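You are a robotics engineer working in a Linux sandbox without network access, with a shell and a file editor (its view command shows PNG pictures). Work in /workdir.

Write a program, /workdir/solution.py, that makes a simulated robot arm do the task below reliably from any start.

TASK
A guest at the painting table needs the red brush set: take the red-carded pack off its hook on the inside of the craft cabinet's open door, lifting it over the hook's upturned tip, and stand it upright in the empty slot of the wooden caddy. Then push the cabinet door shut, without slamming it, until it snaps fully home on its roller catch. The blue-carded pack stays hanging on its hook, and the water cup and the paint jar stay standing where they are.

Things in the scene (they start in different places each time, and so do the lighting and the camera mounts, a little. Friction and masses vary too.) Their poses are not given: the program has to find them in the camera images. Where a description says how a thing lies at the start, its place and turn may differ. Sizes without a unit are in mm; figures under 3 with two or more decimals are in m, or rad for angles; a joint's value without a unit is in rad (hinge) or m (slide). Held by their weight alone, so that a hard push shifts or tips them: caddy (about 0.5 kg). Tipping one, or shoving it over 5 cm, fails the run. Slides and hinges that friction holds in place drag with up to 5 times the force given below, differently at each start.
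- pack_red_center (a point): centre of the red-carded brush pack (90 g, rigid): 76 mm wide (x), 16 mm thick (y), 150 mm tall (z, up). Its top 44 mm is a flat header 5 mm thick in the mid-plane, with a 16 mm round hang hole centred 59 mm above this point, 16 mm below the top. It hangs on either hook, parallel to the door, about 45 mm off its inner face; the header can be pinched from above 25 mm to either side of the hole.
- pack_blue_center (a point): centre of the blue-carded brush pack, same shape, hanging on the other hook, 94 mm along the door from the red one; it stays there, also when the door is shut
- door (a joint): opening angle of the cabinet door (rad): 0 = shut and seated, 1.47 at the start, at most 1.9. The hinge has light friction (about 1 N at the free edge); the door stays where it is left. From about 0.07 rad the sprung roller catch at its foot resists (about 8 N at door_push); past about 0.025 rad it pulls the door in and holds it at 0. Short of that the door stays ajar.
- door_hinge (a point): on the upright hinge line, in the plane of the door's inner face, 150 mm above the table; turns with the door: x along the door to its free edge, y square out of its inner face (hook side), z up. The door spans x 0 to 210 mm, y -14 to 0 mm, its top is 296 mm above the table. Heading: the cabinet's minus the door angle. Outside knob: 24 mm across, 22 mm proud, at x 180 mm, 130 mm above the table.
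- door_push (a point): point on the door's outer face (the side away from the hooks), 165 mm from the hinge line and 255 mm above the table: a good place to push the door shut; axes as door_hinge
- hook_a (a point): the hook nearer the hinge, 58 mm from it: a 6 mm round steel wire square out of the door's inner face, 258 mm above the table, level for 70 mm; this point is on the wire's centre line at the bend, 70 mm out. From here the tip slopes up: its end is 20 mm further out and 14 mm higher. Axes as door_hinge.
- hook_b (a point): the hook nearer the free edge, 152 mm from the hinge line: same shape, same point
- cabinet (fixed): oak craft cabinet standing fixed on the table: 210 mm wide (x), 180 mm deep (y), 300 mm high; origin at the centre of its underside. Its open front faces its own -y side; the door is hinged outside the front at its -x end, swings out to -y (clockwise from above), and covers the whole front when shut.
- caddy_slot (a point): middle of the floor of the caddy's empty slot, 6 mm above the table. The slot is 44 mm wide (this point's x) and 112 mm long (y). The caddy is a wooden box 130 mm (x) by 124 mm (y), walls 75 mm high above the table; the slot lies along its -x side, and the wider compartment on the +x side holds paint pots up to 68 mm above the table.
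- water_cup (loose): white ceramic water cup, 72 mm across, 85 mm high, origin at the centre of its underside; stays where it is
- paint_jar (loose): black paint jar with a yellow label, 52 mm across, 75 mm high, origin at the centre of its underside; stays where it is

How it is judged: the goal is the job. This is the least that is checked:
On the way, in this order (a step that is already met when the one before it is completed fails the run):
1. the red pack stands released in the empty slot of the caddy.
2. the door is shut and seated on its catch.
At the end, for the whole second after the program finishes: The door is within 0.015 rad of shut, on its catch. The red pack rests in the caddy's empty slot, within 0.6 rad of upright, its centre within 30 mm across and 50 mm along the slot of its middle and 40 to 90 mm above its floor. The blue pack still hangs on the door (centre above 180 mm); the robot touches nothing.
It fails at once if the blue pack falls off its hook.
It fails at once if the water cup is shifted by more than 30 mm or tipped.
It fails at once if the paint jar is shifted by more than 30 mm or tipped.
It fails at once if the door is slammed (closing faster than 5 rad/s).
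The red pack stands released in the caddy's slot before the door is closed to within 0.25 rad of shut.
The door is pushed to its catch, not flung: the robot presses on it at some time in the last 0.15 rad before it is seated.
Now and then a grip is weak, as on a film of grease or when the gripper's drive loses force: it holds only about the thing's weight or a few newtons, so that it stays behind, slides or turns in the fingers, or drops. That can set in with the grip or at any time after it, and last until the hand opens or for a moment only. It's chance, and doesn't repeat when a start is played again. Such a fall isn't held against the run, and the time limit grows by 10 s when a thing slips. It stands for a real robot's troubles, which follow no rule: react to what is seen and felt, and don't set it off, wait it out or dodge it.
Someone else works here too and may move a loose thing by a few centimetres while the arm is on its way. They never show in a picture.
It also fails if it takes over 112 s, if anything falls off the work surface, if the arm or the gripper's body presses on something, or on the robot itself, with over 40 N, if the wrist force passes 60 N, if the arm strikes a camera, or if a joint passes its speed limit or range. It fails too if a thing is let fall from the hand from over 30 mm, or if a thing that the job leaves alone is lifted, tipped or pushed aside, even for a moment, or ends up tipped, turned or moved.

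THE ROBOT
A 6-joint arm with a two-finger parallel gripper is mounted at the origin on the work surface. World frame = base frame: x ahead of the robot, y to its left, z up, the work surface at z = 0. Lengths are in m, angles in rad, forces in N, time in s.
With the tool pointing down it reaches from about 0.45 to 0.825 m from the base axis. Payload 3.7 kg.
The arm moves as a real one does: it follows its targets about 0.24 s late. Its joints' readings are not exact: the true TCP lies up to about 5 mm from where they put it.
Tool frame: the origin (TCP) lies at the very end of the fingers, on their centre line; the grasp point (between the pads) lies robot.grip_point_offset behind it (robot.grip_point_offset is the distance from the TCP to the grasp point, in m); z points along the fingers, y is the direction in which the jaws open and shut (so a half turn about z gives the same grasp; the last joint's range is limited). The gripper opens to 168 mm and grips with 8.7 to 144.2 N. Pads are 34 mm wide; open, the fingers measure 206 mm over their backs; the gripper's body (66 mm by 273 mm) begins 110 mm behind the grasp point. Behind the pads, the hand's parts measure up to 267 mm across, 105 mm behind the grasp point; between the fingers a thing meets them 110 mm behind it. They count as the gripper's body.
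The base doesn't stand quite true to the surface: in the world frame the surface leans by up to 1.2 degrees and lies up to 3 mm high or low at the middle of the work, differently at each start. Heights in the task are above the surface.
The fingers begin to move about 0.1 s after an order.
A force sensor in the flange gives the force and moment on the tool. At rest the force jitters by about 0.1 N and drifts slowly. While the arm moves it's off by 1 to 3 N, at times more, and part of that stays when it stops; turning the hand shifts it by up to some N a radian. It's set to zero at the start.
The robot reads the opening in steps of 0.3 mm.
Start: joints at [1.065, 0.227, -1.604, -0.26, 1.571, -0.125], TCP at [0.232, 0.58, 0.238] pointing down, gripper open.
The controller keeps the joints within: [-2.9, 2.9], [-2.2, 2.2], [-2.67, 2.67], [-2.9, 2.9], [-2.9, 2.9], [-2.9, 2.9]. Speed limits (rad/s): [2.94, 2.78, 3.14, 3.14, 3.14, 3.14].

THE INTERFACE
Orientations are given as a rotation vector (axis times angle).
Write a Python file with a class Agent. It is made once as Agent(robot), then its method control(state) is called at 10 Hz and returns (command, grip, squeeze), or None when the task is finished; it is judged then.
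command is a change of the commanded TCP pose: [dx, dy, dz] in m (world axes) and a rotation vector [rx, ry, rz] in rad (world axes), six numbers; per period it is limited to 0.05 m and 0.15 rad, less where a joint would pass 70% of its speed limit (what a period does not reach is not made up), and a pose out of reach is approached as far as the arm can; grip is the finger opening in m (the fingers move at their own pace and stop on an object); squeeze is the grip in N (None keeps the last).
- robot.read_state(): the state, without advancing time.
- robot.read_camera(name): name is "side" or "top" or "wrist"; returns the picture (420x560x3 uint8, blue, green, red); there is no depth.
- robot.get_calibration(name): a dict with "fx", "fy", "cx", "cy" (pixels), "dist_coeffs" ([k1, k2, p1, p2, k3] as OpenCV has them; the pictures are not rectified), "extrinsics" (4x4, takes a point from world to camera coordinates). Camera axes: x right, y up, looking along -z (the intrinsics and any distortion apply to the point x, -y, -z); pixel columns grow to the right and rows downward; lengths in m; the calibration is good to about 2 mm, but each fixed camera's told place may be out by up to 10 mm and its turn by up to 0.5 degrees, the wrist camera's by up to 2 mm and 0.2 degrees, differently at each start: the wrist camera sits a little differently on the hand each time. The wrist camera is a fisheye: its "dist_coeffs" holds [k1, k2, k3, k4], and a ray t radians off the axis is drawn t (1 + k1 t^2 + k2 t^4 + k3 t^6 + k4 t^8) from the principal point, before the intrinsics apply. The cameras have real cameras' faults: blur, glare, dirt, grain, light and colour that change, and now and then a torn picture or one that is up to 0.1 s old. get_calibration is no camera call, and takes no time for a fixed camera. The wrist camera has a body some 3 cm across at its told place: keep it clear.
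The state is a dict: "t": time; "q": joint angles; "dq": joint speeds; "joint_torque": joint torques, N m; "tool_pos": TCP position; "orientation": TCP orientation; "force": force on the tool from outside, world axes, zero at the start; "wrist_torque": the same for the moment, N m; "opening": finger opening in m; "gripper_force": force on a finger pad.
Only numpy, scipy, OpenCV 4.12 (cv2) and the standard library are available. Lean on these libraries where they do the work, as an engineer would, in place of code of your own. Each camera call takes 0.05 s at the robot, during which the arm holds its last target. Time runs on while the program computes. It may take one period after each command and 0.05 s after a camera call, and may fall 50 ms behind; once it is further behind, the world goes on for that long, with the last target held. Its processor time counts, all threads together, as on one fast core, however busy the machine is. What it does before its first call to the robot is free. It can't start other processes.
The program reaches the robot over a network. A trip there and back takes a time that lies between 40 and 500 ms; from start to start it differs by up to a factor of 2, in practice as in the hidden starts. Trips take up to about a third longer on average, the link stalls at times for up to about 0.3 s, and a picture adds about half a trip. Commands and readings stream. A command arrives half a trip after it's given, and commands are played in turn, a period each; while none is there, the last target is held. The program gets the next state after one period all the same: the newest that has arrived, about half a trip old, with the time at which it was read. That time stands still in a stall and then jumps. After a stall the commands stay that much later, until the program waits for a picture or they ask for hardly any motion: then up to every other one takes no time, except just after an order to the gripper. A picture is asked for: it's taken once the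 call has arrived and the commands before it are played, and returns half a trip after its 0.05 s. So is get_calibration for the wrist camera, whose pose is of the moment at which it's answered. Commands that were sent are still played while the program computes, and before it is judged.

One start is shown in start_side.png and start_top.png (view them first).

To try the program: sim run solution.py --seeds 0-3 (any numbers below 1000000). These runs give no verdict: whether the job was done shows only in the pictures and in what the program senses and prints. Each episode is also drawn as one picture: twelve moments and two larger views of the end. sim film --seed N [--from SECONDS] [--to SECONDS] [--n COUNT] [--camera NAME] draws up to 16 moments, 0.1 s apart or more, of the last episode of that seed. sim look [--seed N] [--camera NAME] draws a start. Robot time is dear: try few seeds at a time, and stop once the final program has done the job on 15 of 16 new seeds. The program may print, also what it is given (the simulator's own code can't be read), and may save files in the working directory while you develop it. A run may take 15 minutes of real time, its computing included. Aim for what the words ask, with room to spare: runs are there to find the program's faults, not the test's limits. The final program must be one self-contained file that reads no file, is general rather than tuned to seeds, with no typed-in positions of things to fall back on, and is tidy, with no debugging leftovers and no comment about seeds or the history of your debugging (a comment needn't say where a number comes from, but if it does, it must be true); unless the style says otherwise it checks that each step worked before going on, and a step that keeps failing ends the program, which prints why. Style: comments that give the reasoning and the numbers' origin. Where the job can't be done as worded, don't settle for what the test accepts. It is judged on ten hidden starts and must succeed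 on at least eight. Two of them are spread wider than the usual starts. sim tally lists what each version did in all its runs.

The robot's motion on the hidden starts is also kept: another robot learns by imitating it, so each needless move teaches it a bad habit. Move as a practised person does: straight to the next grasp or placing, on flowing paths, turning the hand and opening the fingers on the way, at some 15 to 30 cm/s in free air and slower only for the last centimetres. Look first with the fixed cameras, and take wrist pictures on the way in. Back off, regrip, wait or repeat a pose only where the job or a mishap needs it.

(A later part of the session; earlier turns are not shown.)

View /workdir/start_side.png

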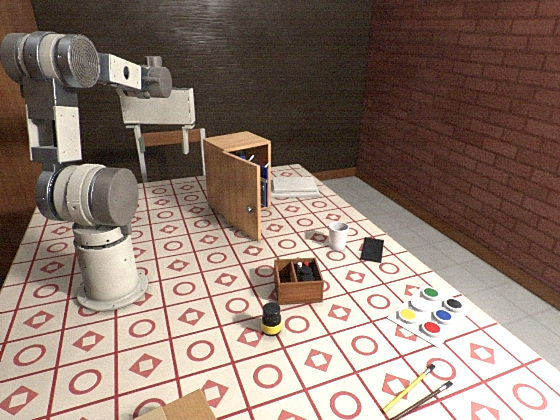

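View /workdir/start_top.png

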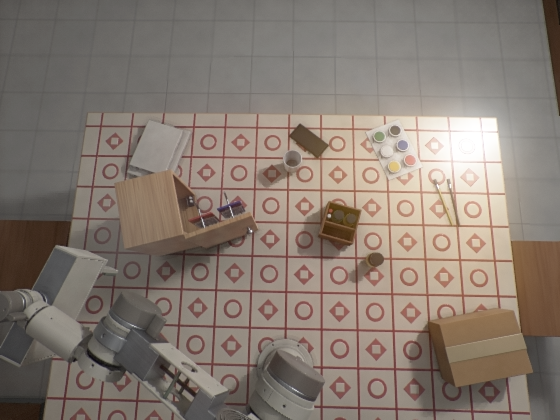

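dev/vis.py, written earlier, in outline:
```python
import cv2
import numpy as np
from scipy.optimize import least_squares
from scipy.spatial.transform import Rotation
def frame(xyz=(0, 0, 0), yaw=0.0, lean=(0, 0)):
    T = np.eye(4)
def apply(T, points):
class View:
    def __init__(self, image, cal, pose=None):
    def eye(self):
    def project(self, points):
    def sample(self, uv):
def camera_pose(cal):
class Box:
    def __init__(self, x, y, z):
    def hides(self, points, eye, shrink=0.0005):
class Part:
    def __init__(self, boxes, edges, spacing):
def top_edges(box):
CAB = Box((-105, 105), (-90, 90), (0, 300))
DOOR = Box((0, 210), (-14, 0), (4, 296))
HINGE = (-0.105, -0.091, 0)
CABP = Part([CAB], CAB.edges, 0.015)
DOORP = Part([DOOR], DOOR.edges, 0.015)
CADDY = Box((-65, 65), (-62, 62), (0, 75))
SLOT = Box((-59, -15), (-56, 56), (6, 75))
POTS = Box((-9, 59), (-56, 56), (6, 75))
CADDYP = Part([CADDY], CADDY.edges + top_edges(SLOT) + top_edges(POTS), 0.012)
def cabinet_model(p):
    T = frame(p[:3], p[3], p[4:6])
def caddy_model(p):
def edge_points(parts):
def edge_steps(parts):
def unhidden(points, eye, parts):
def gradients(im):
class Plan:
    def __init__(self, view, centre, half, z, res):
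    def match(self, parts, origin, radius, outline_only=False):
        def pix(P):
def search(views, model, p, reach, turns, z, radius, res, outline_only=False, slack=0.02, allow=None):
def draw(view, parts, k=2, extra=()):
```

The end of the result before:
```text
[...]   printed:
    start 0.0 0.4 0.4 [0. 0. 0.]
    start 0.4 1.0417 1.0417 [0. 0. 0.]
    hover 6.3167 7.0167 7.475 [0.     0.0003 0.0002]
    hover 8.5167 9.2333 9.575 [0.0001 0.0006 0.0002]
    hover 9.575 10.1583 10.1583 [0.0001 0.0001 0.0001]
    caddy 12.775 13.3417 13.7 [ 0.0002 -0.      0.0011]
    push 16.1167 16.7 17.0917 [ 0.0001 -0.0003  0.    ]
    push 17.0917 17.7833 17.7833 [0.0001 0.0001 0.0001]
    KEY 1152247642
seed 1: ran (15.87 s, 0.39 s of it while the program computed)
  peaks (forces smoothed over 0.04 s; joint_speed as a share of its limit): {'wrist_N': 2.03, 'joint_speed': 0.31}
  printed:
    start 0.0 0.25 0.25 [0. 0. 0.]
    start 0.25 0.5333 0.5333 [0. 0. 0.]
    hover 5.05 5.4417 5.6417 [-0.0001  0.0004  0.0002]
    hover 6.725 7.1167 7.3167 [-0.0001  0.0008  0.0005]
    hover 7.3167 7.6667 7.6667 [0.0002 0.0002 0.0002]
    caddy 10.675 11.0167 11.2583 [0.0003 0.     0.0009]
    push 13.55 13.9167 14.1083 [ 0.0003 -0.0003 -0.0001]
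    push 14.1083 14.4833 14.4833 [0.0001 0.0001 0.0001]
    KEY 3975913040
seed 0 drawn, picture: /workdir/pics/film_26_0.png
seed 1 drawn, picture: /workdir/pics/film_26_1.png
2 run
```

```bash
cd /workdir; cat > dev/t3.py <<'E'
import sys,pickle,time; sys.path.insert(0,'dev')
from vis import *
np.set_printoptions(precision=4,suppress=True,linewidth=200)
rows=[];L=[]
for s in (0,1):
    d=pickle.load(open(f'data/f{s}.pkl','rb')); ims=[]
    for tag,n,im,cal,st,st2 in d['pics'][2:]:
        v=View(im,cal); ims.append(draw(v,cabinet_model(d['cab'])+caddy_model(d['cad']),1.15) if 0 else cv2.resize(im,None,fx=1.15,fy=1.15))
        if n=='wrist':
            T=np.eye(4);T[:3,:3]=Rotation.from_rotvec(st2['orientation']).as_matrix();T[:3,3]=st2['tool_pos']; H=np.linalg.inv(T)@v.pose
            print(H[:3,3],Rotation.from_matrix(H[:3,:3]).as_rotvec())
    rows+= [np.hstack(ims[:3]),np.hstack(ims[3:])]; L+=d['log']
cv2.imwrite('pics/a.png',np.vstack(rows))
for st,p,r in d['log'][::2]: print('%.2f'%st['t'],st['q'].round(2),st['tool_pos'],((st['tool_pos']-p)*1000).round(1),st['force'].round(1),round(st['opening'],4),round(st['gripper_force'],1))
E
python3 dev/t3.py
```

View /workdir/pics/a.png

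```text
[ 0.0842 -0.0153 -0.2206] [-0.1963 -0.1966  1.5614]
[ 0.0842 -0.0153 -0.2206] [-0.1963 -0.1966  1.5614]
[ 0.0842 -0.0153 -0.2206] [-0.1963 -0.1966  1.5614]
[ 0.0842 -0.0153 -0.2206] [-0.1963 -0.1966  1.5614]
[ 0.0842 -0.0153 -0.2206] [-0.1963 -0.1966  1.5614]
[ 0.0842 -0.0153 -0.2206] [-0.1963 -0.1966  1.5614]
[ 0.0842 -0.0153 -0.2206] [-0.1963 -0.1966  1.5614]
[ 0.0842 -0.0153 -0.2206] [-0.1963 -0.1966  1.5614]
0.00 [ 1.06  0.23 -1.6  -0.26  1.57 -0.13] [0.2322 0.5801 0.2383] [ 0.   0.  -6.1] [0. 0. 0.] 0.1681 0.0
1.12 [ 1.06  0.23 -1.6  -0.26  1.57 -0.13] [0.2322 0.5801 0.2384] [  0.    0.  -43.3] [ 0.1  0.1 -0. ] 0.1681 0.0
1.36 [ 1.06  0.23 -1.6  -0.25  1.57 -0.13] [0.2321 0.58   0.2404] [ -0.1  -0.1 -86.2] [-0.   0.2 -1.2] 0.1572 0.0
1.55 [ 1.06  0.21 -1.55 -0.2   1.57 -0.13] [0.2322 0.5802 0.2588] [  0.1   0.1 -89.6] [ 0.3  0.8 -1.6] 0.128 0.0
1.73 [ 1.06  0.2  -1.47 -0.1   1.57 -0.13] [0.2327 0.581  0.2918] [ -3.1   6.1 -56.3] [-0.3  0.3 -0.7] 0.1006 0.0
1.94 [ 1.06  0.19 -1.36  0.02  1.57 -0.13] [0.2331 0.5817 0.3325] [-13.   21.4 -14.9] [1.2 1.2 1.3] 0.0669 0.0
2.16 [ 1.06  0.19 -1.32  0.06  1.57 -0.13] [0.2333 0.579  0.3455] [-28.5  41.2  -0.8] [-0.5  1.  -0.5] 0.0334 0.0
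2.33 [ 1.05  0.18 -1.32  0.07  1.57 -0.16] [0.2381 0.5724 0.3476] [-43.9  63.5   2.7] [-0.3  1.2  0.4] 0.0283 0.0
2.57 [ 1.02  0.14 -1.37  0.06  1.57 -0.25] [0.2511 0.5528 0.3468] [-54.5  77.7   3.5] [ 0.   1.3 -0.7] 0.028 0.0
2.76 [ 0.97  0.1  -1.42  0.05  1.57 -0.36] [0.2673 0.5299 0.3461] [-64.3  92.    4.6] [-0.4  0.9  1.2] 0.028 0.0
2.97 [ 0.91  0.05 -1.48  0.05  1.57 -0.51] [0.2893 0.4987 0.3448] [-69.6 100.    5.2] [-0.4  1.5  0.2] 0.028 0.0
3.14 [ 0.85  0.   -1.53  0.04  1.57 -0.65] [0.3105 0.4687 0.3436] [-76.  109.4   5.8] [0.6 1.9 0.1] 0.028 0.0
3.36 [ 0.76 -0.04 -1.58  0.03  1.57 -0.85] [0.3384 0.4289 0.3418] [-74.8 107.9   5.9] [-0.2  2.  -0.1] 0.028 0.0
3.56 [ 0.67 -0.08 -1.62  0.03  1.57 -1.04] [0.3651 0.3908 0.3399] [-73.1 105.6   5.7] [ 0.4  1.8 -0.5] 0.028 0.0
3.74 [ 0.59 -0.1  -1.64  0.03  1.57 -1.22] [0.39   0.3552 0.3383] [-70.2 101.5   5.6] [ 2.1  2.6 -0. ] 0.028 0.0
3.96 [ 0.49 -0.11 -1.66  0.02  1.57 -1.43] [0.4184 0.3143 0.3363] [-59.9  86.5   4.8] [ 0.5  2.7 -1.4] 0.028 0.0
4.16 [ 0.41 -0.12 -1.67  0.02  1.57 -1.61] [0.4425 0.2795 0.3351] [-49.   70.4   4.5] [1.9 2.9 0.4] 0.028 0.0
4.35 [ 0.35 -0.11 -1.67  0.01  1.57 -1.75] [0.462  0.25   0.3328] [-36.5  51.1   2.7] [1.7 3.2 0. ] 0.028 0.0
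4.55 [ 0.29 -0.1  -1.66  0.01  1.57 -1.87] [0.479  0.2252 0.3314] [-20.4  27.6   1.4] [2.8 3.8 0.6] 0.028 0.0
4.74 [ 0.25 -0.08 -1.65  0.01  1.57 -1.96] [0.4905 0.2084 0.3305] [-8.9 10.8  0.5] [2.6 3.4 0. ] 0.028 0.0
4.93 [ 0.24 -0.08 -1.65  0.    1.57 -2.  ] [0.4969 0.2    0.3302] [-2.5  2.4  0.2] [ 1.3  3.3 -0.1] 0.028 0.0
5.72 [ 0.23 -0.07 -1.64  0.    1.57 -2.02] [0.4995 0.1978 0.3301] [-15.2  19.2   0.1] [1.1 4.1 0.6] 0.028 0.0
5.94 [ 0.23 -0.07 -1.64  0.    1.57 -2.02] [0.4996 0.1977 0.3302] [-43.5  54.4   0.2] [0.7 4.5 0.5] 0.028 0.0
6.09 [ 0.22 -0.07 -1.64  0.    1.57 -2.03] [0.5027 0.1942 0.3306] [-55.6  69.9   0.6] [ 0.4  5.7 -0.1] 0.028 0.0
6.34 [ 0.16 -0.03 -1.6  -0.    1.57 -2.09] [0.5274 0.164  0.3304] [-30.9  39.7   0.4] [ 0.5  3.8 -0.7] 0.028 0.0
6.55 [ 0.1   0.02 -1.56 -0.    1.57 -2.14] [0.5491 0.1358 0.3289] [-9.2 11.5 -1.1] [ 2.4  3.8 -0.1] 0.028 0.0
6.72 [ 0.09  0.03 -1.54 -0.    1.57 -2.16] [0.5561 0.1275 0.3297] [-1.9  5.6 -0.3] [1.8 2.9 0.2] 0.028 0.0
7.87 [ 0.08  0.03 -1.54 -0.    1.57 -2.17] [0.5584 0.1245 0.3302] [ 3.3 20.7  0.2] [1.3 3.7 0.4] 0.028 0.0
8.06 [ 0.08  0.03 -1.54 -0.    1.57 -2.17] [0.5585 0.124  0.3302] [ 8.4 52.3  0.2] [0.9 4.5 0.5] 0.028 0.0
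8.27 [ 0.07  0.03 -1.55 -0.    1.57 -2.17] [0.5573 0.1164 0.3297] [13.8 86.4 -0.3] [ 1.1  4.7 -0.4] 0.028 0.0
8.46 [ 0.03  0.   -1.57 -0.    1.57 -2.17] [0.554  0.0954 0.3302] [ 17.8 112.6   0.2] [1.6 4.6 0.1] 0.028 0.0
8.66 [-0.03 -0.03 -1.6  -0.    1.57 -2.17] [0.5491 0.0614 0.3306] [ 20.5 126.8   0.6] [ 1.2  4.4 -0.6] 0.028 0.0
8.85 [-0.11 -0.06 -1.62 -0.    1.57 -2.17] [0.5431 0.0209 0.3309] [ 21.5 131.2   0.9] [2.  3.3 0.2] 0.028 0.0
9.04 [-0.19 -0.08 -1.64  0.    1.57 -2.18] [ 0.5362 -0.0239  0.331 ] [ 20.5 123.9   1. ] [ 2.2  2.7 -0.8] 0.028 0.0
9.23 [-0.28 -0.09 -1.65  0.    1.57 -2.19] [ 0.5291 -0.0692  0.3311] [ 17.3 104.2   1.1] [2.2 2.6 0.3] 0.028 0.0
9.47 [-0.37 -0.08 -1.65  0.    1.57 -2.19] [ 0.5201 -0.1194  0.3306] [ 9.9 63.5  0.6] [ 1.3  2.3 -0.6] 0.028 0.0
9.65 [-0.43 -0.08 -1.64  0.    1.57 -2.2 ] [ 0.5146 -0.1511  0.3303] [ 4.4 31.8 23.6] [1.7 1.  0.2] 0.028 0.0
9.86 [-0.47 -0.06 -1.63  0.    1.57 -2.2 ] [ 0.5114 -0.1732  0.3299] [ 1.2  9.6 66.6] [ 1.4  1.  -0.3] 0.028 0.0
10.07 [-0.48 -0.06 -1.65 -0.02  1.57 -2.2 ] [ 0.5118 -0.1813  0.3253] [ 1.6  1.6 85.3] [1.9 1.6 2.1] 0.028 0.0
10.28 [-0.49 -0.05 -1.73 -0.11  1.57 -2.2 ] [ 0.5117 -0.1824  0.2944] [ 1.4  0.5 54.4] [1.8 0.7 1.3] 0.028 0.0
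10.47 [-0.49 -0.03 -1.82 -0.22  1.57 -2.2 ] [ 0.5108 -0.1821  0.2594] [ 0.5  0.8 19.4] [ 1.6  1.8 -1.2] 0.028 0.0
10.68 [-0.49 -0.02 -1.86 -0.27  1.57 -2.2 ] [ 0.5104 -0.1821  0.2434] [-0.5 -3.1  3. ] [ 1.2  1.5 -0.5] 0.028 0.0
11.46 [-0.49 -0.02 -1.87 -0.28  1.57 -2.2 ] [ 0.5104 -0.1828  0.2402] [ -5.2 -29.8  -3.4] [1.6 1.7 0.3] 0.028 0.0
11.62 [-0.49 -0.02 -1.87 -0.28  1.57 -2.2 ] [ 0.5104 -0.1825  0.2401] [-12.3 -70.2  -8.5] [ 1.3  0.6 -0.1] 0.0207 0.0
11.82 [-0.47 -0.03 -1.87 -0.28  1.57 -2.22] [ 0.5124 -0.1714  0.2409] [ -18.  -102.9  -13. ] [ 1.2  0.5 -0. ] 0.0006 0.0
12.05 [-0.41 -0.04 -1.88 -0.26  1.57 -2.26] [ 0.5187 -0.1376  0.2457] [ -17.9 -104.   -12.6] [2.2 1.1 0.3] 0.0006 0.0
12.26 [-0.33 -0.05 -1.87 -0.25  1.57 -2.32] [ 0.5259 -0.0947  0.2501] [-13.2 -75.4  -9.9] [1.6 3.8 0.1] 0.0006 0.0
12.45 [-0.26 -0.05 -1.86 -0.23  1.57 -2.37] [ 0.5321 -0.0584  0.255 ] [  5.5 -54.5  -5. ] [2.1 3.7 0.1] 0.0006 0.0
12.65 [-0.2  -0.05 -1.84 -0.22  1.57 -2.41] [ 0.537  -0.0304  0.2589] [ 35.9 -58.3  -1.1] [1.9 4.6 0.9] 0.0006 0.0
12.87 [-0.18 -0.06 -1.85 -0.22  1.57 -2.42] [ 0.5345 -0.016   0.259 ] [ 54.6 -70.2  -1. ] [ 3.2  2.5 -0.2] 0.0006 0.0
13.01 [-0.15 -0.09 -1.88 -0.21  1.57 -2.39] [ 0.523  -0.0005  0.2594] [ 46.6 -59.1  -0.6] [2.2 1.5 0.7] 0.0006 0.0
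13.23 [-0.09 -0.17 -1.94 -0.2   1.57 -2.34] [0.498  0.0328 0.2616] [ 21.5 -25.8   1.6] [2.4 4.1 0.2] 0.0006 0.0
13.44 [-0.05 -0.22 -1.98 -0.19  1.57 -2.3 ] [0.4819 0.0534 0.2618] [ 5.4 -5.2  1.8] [ 0.6  4.6 -0.2] 0.0006 0.0
```

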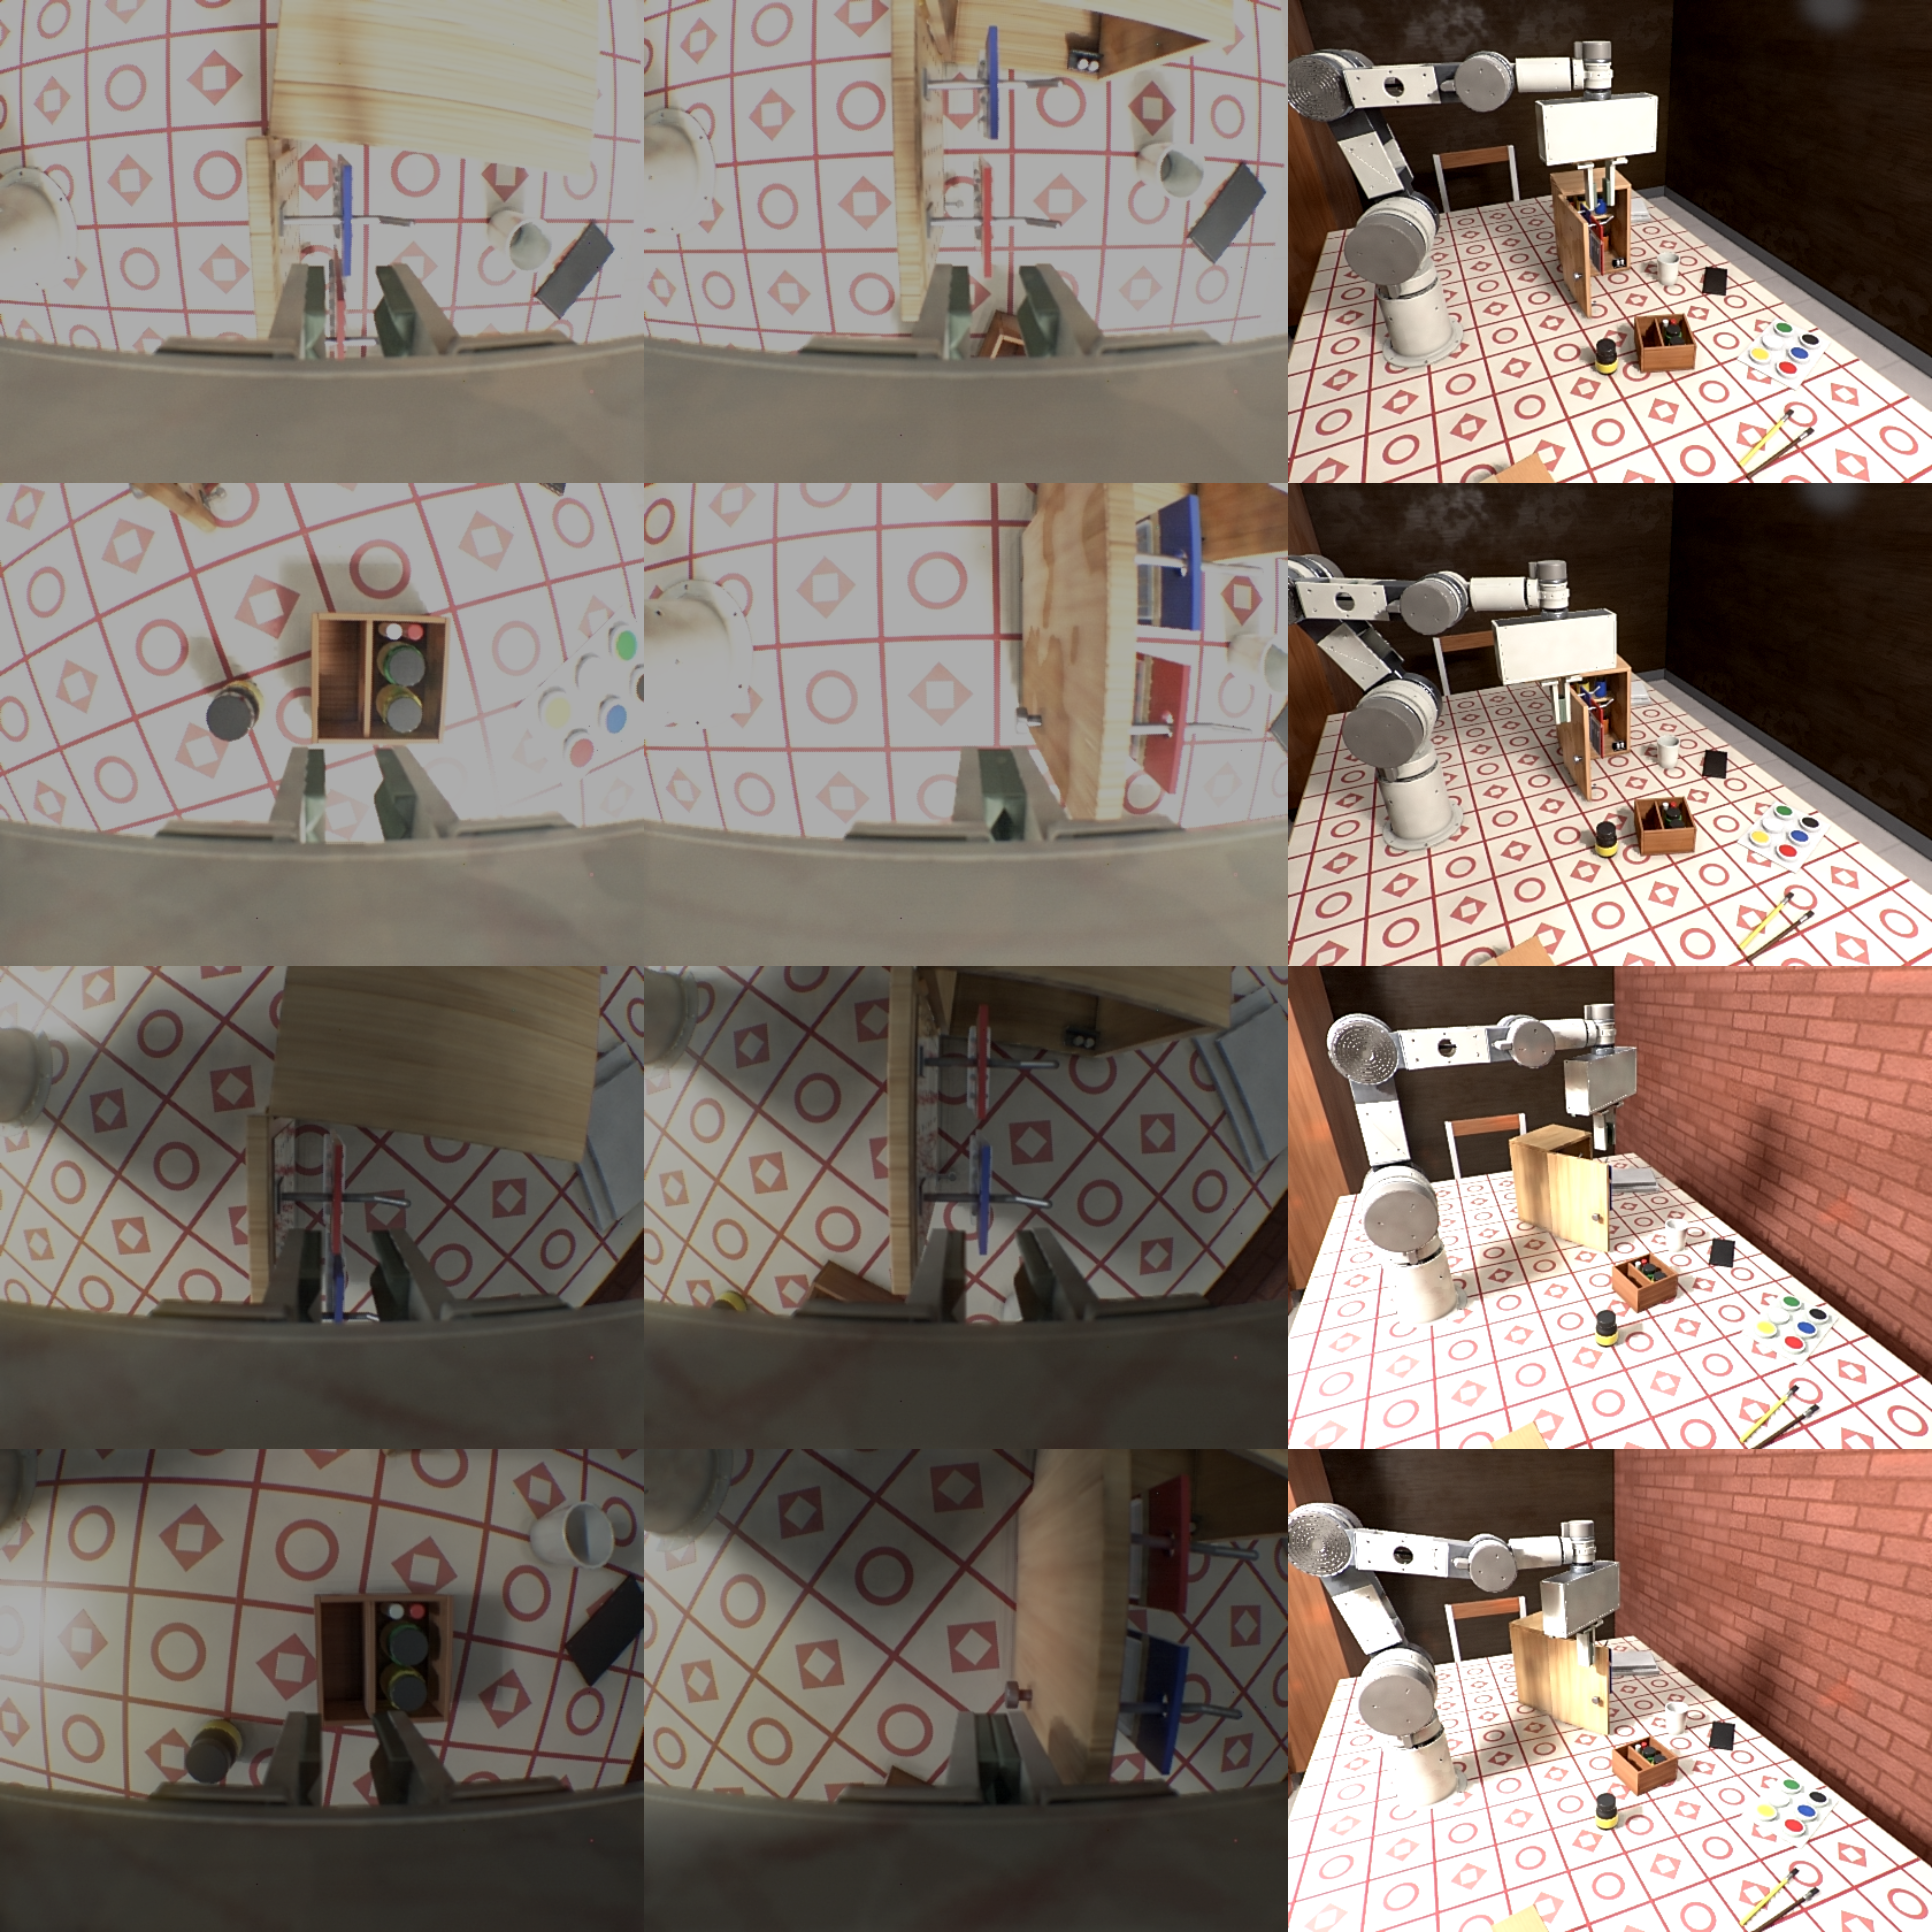

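```bash
cd /workdir; cat >> dev/vis.py <<'E'

def mm(*a): return np.array(a, float) / 1000
HEADER = Box((-38, 38), (-2.5, 2.5), (31, 75))
BLISTER = Box((-38, 38), (-8, 8), (-75, 31))
PACKP = Part([HEADER, BLISTER], top_edges(HEADER), 0.008)
HOOK_X = (0.058, 0.152)
HOOKP = Part([], [mm((s, a, za), (s, b, zb)) for s in (-3, 3) for a, za, b, zb in ((6, 0, 70, 0), (70, 0, 90, 14))], 0.01)

def door_model(p):
    parts = cabinet_model(p)
    D = parts[1][1]
    for x, out, twist in zip(HOOK_X, p[7:9], p[9:11]):
        parts += [(HOOKP, D @ frame((x, 0, 0.258))), (PACKP, D @ frame((x, out, 0.194), twist))]
    return parts

def hand_parts(T, opening):
    g = 500 * opening
    return [(Part([Box((-21, 21), (g - 3, g + 22), (-120, 3)), Box((-21, 21), (-g - 22, -g + 3), (-120, 3)),
                   Box((-200, 34), (-300, 300), (-125, -110))], [], 1), T)]

def measure(view, parts, reach):
    P, S = edge_points(parts), edge_steps(parts)
    a, b = view.project(P - S / 2), view.project(P + S / 2)
    uv, along = (a + b) / 2, b - a
    length = np.linalg.norm(along, axis=1)
    size = np.array(view.image.shape[1::-1])
    use = np.flatnonzero(unhidden(P, view.eye, parts + view.hand) & (length > 1.5) & ((uv > 5) & (uv < size - 6)).all(1))
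    uv, along = uv[use], along[use]
    normal = along[:, ::-1] * (1, -1) / length[use, None]
    offsets = np.arange(-2 * reach - 1, 2 * reach + 1.1, 0.5)
    line = uv[:, None] + offsets[:, None] * normal[:, None]
    profile = np.mean([view.sample(line + f * along[:, None]) for f in (-0.4, -0.2, 0, 0.2, 0.4)], axis=0)
    g = profile[:, 2:] - profile[:, :-2]
    strength = np.sqrt((g ** 2).mean(2))
    left, mid, right = strength[:, :-2], strength[:, 1:-1], strength[:, 2:]
    at = offsets[2:-2] + 0.25 * (right - left) / np.maximum(2 * mid - left - right, 1e-6)
    clear = np.where((mid >= left) & (mid > right), mid ** 2 / (mid ** 2 + 0.03 ** 2), 0)
    pick = np.arange(len(use)), np.argmax(clear * mid ** 0.3 * np.exp(-0.5 * (offsets[2:-2] / reach) ** 2), axis=1)
    shift = np.clip(at[pick], -2 * reach, 2 * reach)
    return use, uv + shift[:, None] * normal, normal, clear[pick], shift

def fit(views, model, start, prior, sigma, reaches=(4, 2.5, 1.5)):
    p = np.array(start, float); sigma=np.asarray(sigma)
    for reach in reaches:
        found = [measure(v, model(p), reach) for v in views]
        def errors(q):
            P = edge_points(model(q))
            return np.concatenate([((v.project(P[use]) - uv) * n).sum(1) for v, (use, uv, n, _, _) in zip(views, found)])
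        e0 = errors(p)
        J = np.array([(errors(p + d) - e0) / 0.01 for d in np.diag(0.01 * sigma)]).T
        weight = np.concatenate([f[3] for f in found])
        scale = reach / 2.5
        def residuals(u):
            e = (e0 + J @ u) / scale
            return np.r_[np.sign(e) * scale * np.sqrt(weight * np.log1p(e ** 2)), u + (p - prior) / sigma]
        p = p + sigma * least_squares(residuals, np.zeros(len(p)), method="lm", ftol=1e-4).x
    support = np.concatenate([w * (np.abs(d) < 1) for *_, w, d in (measure(v, model(p), 1.5) for v in views)])
    return p, support.mean()
def tool_pose(st):
    T=np.eye(4);T[:3,:3]=Rotation.from_rotvec(st['orientation']).as_matrix();T[:3,3]=st['tool_pos']; return T
E
cat > dev/t4.py <<'E'
import sys,pickle,time; sys.path.insert(0,'dev')
import vis
from vis import *
np.set_printoptions(precision=4,suppress=True,linewidth=200)
rows=[];L=[]
SIG=np.array([.02,.02,.006,.05,.01,.01,.03,.005,.005,.03,.03])
for s in (0,1):
    d=pickle.load(open(f'data/f{s}.pkl','rb')); ims=[]; V=[]; L+=d['log']
    for tag,n,im,cal,st,st2 in d['pics'][2:]:
        if n!='wrist': continue
        v=View(im,cal); v.hand=hand_parts(tool_pose(st2),st2['opening']); t=time.process_time()
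        if tag=='caddy':
            r=search([v],caddy_model,d['cad'],.06,np.radians(np.arange(-12,13,3)),.075,.14,.002)[0]
            p,q=fit([v],caddy_model,r[1],d['cad'],SIG[:6]); parts=caddy_model(p)
        else:
            p0=np.r_[d['cab'],.045,.045,0,0]; V.append(v)
            r=search([v],door_model,p0,.03,np.radians(np.arange(-3,4,1.5)),.29,.35,.003)[0]
            p,q=fit([v],door_model,r[1],p0,SIG); parts=door_model(p); 
            if tag=='hover': pp=p
        print(s,tag,r[0],r[1][:4],p,q,time.process_time()-t)
        if tag!='push': ims.append(draw(v,parts,2.2,v.hand)[:680,420:1200 if tag=='hover' else 950])
    p,q=fit(V,door_model,pp,p0,SIG); print('joint',p,q)
    def m2(p):
        vis.HINGE=(p[11],p[12],0); return door_model(p)
    print(fit(V,m2,np.r_[p,-.105,-.091],np.r_[p0,-.105,-.091],np.r_[SIG,.003,.003])); vis.HINGE=(-.105,-.091,0)
    rows.append(np.hstack(ims))
cv2.imwrite('pics/a.png',np.vstack(rows))
q=np.array([l[0]['q'] for l in L]);P=np.array([l[0]['tool_pos'] for l in L])
r=P[:,0]*np.cos(q[:,0])+P[:,1]*np.sin(q[:,0]); lat=-P[:,0]*np.sin(q[:,0])+P[:,1]*np.cos(q[:,0]); print(np.linalg.lstsq(np.c_[1+0*r,q[:,4]-np.pi/2],lat)[:2])
a=q[:,1];b=a-q[:,2];c=b+q[:,3]
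def f(x): return np.r_[x[0]+x[2]*np.sin(a)+x[3]*np.sin(b)+x[4]*np.sin(c)+x[5]*np.cos(c)-r, x[1]+x[2]*np.cos(a)+x[3]*np.cos(b)+x[4]*np.cos(c)-x[5]*np.sin(c)-P[:,2]]
o=least_squares(f,np.ones(6)*.2);print(o.x,np.abs(o.fun).max())
E
python3 dev/t4.py
```

View /workdir/pics/a.png

```text
0 hover 0.2067662626504898 [0.557 0.192 0.    6.161] [ 0.5555  0.1872  0.0035  6.1608 -0.0102 -0.002   1.4526  0.0478  0.0433 -0.0108  0.0014] 0.57514685 0.081735691
0 hover 0.3645857870578766 [0.557 0.192 0.    6.161] [ 0.5555  0.1909  0.0072  6.1645  0.0036  0.0009  1.4593  0.0464  0.0431 -0.0364 -0.0021] 0.5875466 0.08326725199999996
0 caddy 0.796512246131897 [ 0.548  -0.3     0.     -0.3316] [ 0.5489 -0.3017 -0.0023 -0.3372  0.0018 -0.0017] 0.8811779 0.06552140499999992
0 push 0.31788429617881775 [0.56  0.195 0.    6.161] [ 0.5552  0.1979 -0.0005  6.1942  0.009   0.0012  1.4813  0.0455  0.0449 -0.0067 -0.0072] 0.58059555 0.07843271000000018
joint [ 0.5562  0.192   0.0087  6.1632  0.007  -0.0025  1.4555  0.0477  0.0428 -0.0015 -0.0004] 0.57896596
(array([ 0.556 ,  0.1919,  0.0087,  6.1632,  0.0068, -0.0027,  1.4562,  0.0476,  0.0428, -0.0009,  0.0004, -0.1047, -0.0909]), np.float32(0.5873401))
1 hover 0.2710495889186859 [0.455 0.361 0.    0.576] [ 0.4534  0.3589  0.0043  0.5579 -0.0075  0.0102  1.4565  0.047   0.0449 -0.0057  0.0001] 0.6600028 0.075320689
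1 hover 0.298099547624588 [0.452 0.361 0.    0.576] [ 0.4498  0.3603  0.0029  0.5868 -0.009   0.0151  1.5002  0.0418  0.0455 -0.003  -0.0013] 0.74888825 0.08066549099999998
1 caddy 0.7022936940193176 [ 0.553 -0.162  0.     0.192] [ 0.5521 -0.1629  0.0013  0.1693  0.001   0.0022] 0.77291954 0.06809968700000013
1 push 0.29073983430862427 [0.455  0.367  0.     0.5498] [ 0.4521  0.3648 -0.0031  0.5644 -0.0046  0.0113  1.4726  0.0452  0.0433 -0.0089 -0.0098] 0.6060971 0.09123992399999992
joint [ 0.4503  0.3611  0.0057  0.582  -0.0056  0.0127  1.4894  0.0418  0.0451 -0.0034 -0.0051] 0.67175406
(array([ 0.4504,  0.3604,  0.0062,  0.5923, -0.0028,  0.0139,  1.5004,  0.0418,  0.0452, -0.0019, -0.004 , -0.1054, -0.0885]), np.float32(0.66567624))
(array([0.078 , 0.3134]), array([0.]))
[0.     0.3096 0.3346 0.3257 0.2302 0.3134] 1.2569155655173248e-07
```

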